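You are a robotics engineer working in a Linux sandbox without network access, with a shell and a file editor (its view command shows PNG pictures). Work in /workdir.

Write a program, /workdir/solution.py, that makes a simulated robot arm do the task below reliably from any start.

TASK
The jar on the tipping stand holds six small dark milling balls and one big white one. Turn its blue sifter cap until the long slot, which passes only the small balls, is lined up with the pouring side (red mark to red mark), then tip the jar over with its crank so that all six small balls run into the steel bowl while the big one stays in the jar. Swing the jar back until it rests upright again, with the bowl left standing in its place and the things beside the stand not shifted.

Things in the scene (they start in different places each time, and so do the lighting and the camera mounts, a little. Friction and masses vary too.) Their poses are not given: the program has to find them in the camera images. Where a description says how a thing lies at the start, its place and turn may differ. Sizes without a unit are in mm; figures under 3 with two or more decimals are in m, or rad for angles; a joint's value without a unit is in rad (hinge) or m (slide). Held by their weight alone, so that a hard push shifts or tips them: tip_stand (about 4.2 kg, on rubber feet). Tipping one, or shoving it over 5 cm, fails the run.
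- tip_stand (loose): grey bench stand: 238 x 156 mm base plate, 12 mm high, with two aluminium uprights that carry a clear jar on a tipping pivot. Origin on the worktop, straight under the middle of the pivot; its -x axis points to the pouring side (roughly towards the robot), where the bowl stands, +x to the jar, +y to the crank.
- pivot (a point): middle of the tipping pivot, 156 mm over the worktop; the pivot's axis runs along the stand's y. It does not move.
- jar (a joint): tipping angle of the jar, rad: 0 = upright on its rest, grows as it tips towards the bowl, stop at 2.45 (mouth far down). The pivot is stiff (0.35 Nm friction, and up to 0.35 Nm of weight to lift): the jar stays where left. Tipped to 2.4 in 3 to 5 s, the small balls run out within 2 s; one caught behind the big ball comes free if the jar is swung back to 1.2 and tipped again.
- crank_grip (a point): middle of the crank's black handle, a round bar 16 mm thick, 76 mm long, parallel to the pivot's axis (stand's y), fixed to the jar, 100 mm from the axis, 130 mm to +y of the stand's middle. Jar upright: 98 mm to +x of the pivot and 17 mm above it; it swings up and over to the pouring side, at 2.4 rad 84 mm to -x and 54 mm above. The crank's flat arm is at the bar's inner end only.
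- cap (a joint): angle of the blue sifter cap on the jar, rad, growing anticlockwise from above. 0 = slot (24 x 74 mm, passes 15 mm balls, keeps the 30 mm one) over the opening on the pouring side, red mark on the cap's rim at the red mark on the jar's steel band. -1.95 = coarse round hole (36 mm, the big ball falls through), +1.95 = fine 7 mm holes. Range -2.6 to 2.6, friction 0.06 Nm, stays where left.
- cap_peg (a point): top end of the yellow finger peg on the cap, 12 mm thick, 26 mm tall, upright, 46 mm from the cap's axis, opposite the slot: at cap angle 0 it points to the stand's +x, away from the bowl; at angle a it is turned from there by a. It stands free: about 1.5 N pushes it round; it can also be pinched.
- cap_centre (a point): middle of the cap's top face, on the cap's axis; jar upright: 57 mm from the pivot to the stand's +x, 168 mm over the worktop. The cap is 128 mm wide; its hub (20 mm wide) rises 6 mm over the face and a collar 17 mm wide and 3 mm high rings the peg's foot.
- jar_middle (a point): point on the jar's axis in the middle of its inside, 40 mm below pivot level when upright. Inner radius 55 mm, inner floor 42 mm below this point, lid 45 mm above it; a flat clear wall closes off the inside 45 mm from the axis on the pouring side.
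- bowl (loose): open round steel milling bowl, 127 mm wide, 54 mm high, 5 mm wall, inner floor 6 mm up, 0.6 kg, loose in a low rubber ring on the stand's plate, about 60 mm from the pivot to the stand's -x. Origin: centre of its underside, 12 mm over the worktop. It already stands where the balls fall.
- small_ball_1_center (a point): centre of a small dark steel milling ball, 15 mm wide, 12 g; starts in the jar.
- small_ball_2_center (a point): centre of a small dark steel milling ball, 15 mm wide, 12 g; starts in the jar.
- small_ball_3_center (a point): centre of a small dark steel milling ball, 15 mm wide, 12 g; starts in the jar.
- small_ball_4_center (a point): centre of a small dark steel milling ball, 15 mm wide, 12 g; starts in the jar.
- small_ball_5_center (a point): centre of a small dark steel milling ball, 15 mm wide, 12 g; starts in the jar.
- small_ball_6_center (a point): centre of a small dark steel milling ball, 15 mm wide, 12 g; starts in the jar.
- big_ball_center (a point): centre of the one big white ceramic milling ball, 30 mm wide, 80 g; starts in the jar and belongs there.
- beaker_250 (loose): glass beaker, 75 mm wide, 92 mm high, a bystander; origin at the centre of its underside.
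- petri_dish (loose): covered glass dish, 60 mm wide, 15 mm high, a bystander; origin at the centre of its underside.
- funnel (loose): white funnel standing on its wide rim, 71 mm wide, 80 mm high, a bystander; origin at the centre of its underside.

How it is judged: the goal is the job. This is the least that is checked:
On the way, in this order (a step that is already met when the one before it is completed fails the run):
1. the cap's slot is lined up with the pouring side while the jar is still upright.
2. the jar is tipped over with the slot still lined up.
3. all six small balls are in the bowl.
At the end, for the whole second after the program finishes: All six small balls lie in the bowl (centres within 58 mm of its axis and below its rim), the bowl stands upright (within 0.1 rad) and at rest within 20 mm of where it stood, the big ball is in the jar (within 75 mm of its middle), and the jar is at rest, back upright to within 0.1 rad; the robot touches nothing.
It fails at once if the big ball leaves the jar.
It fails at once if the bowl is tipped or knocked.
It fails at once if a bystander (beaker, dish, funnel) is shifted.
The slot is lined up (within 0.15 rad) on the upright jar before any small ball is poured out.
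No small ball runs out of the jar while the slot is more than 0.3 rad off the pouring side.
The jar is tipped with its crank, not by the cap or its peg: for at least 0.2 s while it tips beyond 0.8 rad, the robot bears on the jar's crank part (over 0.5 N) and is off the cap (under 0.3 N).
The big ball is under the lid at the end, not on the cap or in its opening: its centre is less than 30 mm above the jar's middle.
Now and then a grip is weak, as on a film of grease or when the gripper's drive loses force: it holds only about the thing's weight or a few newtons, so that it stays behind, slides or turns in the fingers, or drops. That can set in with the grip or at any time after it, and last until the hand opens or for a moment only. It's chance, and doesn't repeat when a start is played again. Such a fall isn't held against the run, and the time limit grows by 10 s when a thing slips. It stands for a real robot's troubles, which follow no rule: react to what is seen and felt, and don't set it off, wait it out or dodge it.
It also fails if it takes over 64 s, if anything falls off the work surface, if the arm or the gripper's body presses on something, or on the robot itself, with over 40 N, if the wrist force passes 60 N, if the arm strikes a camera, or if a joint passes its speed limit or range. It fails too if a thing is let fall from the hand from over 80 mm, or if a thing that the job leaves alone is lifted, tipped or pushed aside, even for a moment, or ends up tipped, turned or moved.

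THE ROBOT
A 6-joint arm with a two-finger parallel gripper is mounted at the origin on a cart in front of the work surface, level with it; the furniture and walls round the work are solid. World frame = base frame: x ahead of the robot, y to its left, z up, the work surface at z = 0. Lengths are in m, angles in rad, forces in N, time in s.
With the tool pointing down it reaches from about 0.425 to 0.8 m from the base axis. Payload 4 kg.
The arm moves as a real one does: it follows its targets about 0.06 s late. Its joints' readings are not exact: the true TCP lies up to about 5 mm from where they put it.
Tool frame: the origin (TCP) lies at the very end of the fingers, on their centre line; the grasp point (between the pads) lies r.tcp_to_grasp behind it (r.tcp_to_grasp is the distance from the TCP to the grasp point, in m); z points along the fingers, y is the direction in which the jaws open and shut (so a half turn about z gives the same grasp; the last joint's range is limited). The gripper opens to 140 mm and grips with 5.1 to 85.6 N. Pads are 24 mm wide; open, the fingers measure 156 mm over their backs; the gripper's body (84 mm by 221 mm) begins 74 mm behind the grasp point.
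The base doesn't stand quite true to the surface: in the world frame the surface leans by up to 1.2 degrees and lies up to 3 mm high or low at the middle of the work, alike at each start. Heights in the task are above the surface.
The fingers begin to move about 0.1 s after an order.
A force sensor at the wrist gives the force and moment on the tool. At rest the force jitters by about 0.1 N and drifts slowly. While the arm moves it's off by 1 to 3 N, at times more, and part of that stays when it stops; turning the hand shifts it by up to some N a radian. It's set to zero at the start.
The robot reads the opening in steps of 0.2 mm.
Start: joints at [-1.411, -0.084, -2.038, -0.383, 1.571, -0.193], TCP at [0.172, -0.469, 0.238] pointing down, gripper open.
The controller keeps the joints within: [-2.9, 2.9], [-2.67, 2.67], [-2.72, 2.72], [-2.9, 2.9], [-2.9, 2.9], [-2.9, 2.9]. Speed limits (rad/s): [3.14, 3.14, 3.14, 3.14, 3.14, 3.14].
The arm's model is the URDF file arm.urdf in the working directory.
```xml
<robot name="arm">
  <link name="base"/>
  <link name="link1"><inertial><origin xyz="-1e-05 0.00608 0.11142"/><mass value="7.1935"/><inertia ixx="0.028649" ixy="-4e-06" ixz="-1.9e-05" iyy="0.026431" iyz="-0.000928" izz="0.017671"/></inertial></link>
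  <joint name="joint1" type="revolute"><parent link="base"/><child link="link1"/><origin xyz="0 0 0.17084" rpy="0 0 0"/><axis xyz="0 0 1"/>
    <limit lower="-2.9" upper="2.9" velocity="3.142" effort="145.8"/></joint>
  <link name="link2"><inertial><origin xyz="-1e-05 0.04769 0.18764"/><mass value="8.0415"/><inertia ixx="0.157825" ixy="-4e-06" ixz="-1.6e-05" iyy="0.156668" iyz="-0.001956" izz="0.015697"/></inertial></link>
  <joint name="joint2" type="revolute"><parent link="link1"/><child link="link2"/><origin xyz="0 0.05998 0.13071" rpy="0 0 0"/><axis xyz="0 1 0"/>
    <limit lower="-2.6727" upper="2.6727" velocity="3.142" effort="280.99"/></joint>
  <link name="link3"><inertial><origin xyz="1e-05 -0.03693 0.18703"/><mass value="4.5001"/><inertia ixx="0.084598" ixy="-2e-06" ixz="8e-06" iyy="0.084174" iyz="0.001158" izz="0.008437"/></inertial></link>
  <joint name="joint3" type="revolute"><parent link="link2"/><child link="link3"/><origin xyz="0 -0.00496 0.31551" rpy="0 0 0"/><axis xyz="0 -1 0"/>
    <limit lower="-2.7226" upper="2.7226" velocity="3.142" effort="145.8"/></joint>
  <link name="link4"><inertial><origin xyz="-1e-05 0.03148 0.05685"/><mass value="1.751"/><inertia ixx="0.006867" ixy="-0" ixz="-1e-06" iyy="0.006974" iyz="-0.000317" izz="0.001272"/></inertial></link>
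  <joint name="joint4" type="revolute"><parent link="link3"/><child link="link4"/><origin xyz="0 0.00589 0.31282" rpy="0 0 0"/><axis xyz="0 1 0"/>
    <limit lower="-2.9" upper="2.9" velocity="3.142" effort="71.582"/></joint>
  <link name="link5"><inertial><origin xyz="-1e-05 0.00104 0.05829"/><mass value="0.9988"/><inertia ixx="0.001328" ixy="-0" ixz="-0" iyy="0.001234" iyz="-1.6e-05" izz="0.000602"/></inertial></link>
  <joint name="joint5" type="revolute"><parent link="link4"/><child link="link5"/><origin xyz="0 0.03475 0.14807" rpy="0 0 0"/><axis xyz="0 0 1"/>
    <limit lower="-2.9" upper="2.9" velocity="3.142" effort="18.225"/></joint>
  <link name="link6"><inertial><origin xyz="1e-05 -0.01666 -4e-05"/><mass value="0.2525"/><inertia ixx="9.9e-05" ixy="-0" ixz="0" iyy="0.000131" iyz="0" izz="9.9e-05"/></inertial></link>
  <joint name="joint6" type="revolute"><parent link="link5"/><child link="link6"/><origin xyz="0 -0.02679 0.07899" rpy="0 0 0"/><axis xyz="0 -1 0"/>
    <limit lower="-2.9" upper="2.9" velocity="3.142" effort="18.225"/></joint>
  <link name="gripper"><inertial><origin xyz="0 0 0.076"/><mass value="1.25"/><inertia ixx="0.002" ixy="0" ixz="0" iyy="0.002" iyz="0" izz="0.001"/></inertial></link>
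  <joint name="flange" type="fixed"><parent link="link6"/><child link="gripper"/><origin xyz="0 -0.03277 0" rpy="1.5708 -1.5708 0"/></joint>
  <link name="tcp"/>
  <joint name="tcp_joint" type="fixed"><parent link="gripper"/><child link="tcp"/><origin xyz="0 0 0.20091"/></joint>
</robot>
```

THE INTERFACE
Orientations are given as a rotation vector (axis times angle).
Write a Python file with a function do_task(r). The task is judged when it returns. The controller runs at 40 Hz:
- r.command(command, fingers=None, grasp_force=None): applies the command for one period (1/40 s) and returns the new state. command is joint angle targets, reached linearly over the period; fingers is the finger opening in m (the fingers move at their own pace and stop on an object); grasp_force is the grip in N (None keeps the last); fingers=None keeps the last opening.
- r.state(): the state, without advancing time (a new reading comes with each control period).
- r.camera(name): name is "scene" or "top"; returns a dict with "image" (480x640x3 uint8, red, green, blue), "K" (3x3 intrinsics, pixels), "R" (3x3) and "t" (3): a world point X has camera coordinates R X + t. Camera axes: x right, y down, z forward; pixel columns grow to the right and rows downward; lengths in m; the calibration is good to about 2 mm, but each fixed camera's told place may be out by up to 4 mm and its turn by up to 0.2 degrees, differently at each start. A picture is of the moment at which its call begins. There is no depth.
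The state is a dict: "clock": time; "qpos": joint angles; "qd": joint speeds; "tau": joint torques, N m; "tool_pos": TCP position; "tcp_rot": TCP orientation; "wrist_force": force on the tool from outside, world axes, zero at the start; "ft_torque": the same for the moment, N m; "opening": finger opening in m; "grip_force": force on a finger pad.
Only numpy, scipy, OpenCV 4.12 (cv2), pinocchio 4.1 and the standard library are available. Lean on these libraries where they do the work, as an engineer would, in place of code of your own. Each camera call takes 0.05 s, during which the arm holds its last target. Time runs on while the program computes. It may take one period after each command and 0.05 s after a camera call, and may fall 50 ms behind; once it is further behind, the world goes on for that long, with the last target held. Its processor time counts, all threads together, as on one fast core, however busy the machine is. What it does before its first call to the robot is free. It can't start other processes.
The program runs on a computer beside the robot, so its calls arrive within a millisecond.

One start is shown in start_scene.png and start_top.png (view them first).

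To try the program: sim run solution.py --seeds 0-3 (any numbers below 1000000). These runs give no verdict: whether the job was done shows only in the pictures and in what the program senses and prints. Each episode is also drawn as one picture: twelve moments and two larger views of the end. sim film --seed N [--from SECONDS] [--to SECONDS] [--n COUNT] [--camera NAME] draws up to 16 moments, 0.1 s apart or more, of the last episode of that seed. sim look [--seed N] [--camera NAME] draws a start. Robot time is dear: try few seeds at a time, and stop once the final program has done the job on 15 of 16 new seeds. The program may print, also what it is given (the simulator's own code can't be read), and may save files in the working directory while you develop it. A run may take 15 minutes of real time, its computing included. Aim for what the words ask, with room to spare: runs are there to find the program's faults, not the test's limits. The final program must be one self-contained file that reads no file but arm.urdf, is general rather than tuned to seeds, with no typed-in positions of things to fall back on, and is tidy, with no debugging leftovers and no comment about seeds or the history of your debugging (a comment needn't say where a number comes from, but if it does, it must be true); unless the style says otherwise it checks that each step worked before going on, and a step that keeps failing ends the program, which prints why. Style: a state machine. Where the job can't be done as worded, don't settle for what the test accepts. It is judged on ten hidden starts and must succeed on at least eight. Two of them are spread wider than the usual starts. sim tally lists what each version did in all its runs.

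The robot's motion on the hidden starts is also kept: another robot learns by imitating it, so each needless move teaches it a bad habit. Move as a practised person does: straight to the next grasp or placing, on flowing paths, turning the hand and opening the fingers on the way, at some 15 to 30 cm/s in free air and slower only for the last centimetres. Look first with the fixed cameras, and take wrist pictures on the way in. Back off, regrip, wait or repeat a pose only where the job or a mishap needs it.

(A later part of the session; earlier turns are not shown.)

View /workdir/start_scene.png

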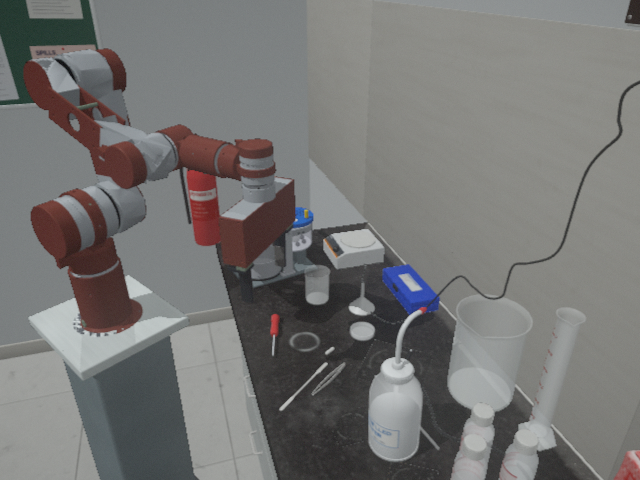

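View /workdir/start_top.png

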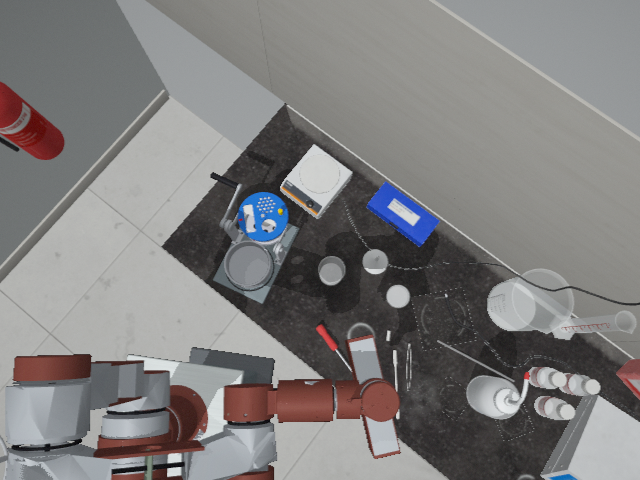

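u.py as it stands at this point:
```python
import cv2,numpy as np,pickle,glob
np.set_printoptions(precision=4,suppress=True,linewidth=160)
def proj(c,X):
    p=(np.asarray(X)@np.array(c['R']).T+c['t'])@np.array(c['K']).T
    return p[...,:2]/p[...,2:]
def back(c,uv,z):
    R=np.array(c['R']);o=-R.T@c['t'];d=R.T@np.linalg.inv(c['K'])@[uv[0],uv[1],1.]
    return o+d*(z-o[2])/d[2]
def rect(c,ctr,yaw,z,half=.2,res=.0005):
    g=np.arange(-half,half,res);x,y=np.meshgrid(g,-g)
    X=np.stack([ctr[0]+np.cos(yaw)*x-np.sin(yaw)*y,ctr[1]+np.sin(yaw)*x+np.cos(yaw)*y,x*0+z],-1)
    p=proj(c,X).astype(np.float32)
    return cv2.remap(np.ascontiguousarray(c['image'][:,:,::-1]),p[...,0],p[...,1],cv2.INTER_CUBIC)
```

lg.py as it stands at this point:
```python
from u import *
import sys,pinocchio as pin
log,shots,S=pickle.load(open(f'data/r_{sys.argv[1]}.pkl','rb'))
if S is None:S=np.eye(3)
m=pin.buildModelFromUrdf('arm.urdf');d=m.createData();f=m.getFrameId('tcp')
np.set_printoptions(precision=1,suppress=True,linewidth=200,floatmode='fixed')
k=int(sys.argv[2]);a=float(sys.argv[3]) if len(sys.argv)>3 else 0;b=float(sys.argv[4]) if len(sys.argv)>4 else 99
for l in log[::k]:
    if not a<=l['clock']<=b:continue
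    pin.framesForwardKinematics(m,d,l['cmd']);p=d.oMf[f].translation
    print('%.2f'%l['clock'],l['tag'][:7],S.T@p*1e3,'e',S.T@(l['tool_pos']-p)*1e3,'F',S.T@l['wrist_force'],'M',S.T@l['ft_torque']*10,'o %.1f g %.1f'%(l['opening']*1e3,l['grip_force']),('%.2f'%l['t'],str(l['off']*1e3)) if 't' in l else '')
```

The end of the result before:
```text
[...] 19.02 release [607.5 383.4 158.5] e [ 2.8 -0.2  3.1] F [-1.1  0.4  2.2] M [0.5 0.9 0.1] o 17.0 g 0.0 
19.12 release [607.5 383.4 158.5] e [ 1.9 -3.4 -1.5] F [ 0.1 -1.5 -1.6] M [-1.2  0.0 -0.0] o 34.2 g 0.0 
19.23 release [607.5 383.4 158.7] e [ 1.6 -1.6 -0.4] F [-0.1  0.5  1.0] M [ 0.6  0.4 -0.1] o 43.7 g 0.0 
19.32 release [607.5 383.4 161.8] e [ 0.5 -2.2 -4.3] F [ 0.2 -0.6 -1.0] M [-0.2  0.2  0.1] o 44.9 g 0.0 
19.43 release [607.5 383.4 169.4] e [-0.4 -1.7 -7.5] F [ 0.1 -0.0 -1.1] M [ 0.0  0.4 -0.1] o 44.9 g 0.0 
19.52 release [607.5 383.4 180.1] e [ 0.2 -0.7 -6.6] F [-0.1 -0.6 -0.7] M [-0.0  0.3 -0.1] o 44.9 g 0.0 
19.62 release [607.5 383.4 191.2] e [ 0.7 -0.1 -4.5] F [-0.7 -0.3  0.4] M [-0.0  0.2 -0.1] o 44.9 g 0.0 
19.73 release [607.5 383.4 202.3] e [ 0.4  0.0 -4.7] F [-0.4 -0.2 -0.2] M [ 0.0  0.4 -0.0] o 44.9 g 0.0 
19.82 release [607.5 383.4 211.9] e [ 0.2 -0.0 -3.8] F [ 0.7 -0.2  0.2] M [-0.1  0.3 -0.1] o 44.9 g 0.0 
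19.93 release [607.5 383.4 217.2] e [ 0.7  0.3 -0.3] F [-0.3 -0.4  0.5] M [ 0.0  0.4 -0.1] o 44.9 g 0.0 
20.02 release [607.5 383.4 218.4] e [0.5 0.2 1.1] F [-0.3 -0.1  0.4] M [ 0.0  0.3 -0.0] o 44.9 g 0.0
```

```bash
cd /workdir; cat > sh.py <<'E'
from u import *
import sys,vis
log,shots,S=pickle.load(open(f'data/r_{sys.argv[1]}.pkl','rb'))
v=vis.View(shots[0]);cap=vis.find_cap(v);yaw=vis.find_yaw(v,cap);o=cap-vis.rot_z(yaw)@vis.CAP
t=[]
for c in shots:
    if len(sys.argv)>2 and c['name']!=sys.argv[2]:continue
    u,w=proj(c,o+[0,0,.15 if c['name']=='scene' else .1]).astype(int);h=62
    im=cv2.resize(np.ascontiguousarray(c['image'][w-h:w+h,u-h:u+h,::-1]),(496,496),interpolation=cv2.INTER_CUBIC)
    cv2.putText(im,'%s %.2f'%(c['tag'],c['clock']),(5,20),0,.7,(0,255,255),2);t.append(im)
while len(t)%4:t.append(t[0]*0)
cv2.imwrite('z.png',np.vstack([np.hstack(t[i:i+4]) for i in range(0,len(t),4)]))
E
python3 sh.py 0.3204
```

View /workdir/z.png

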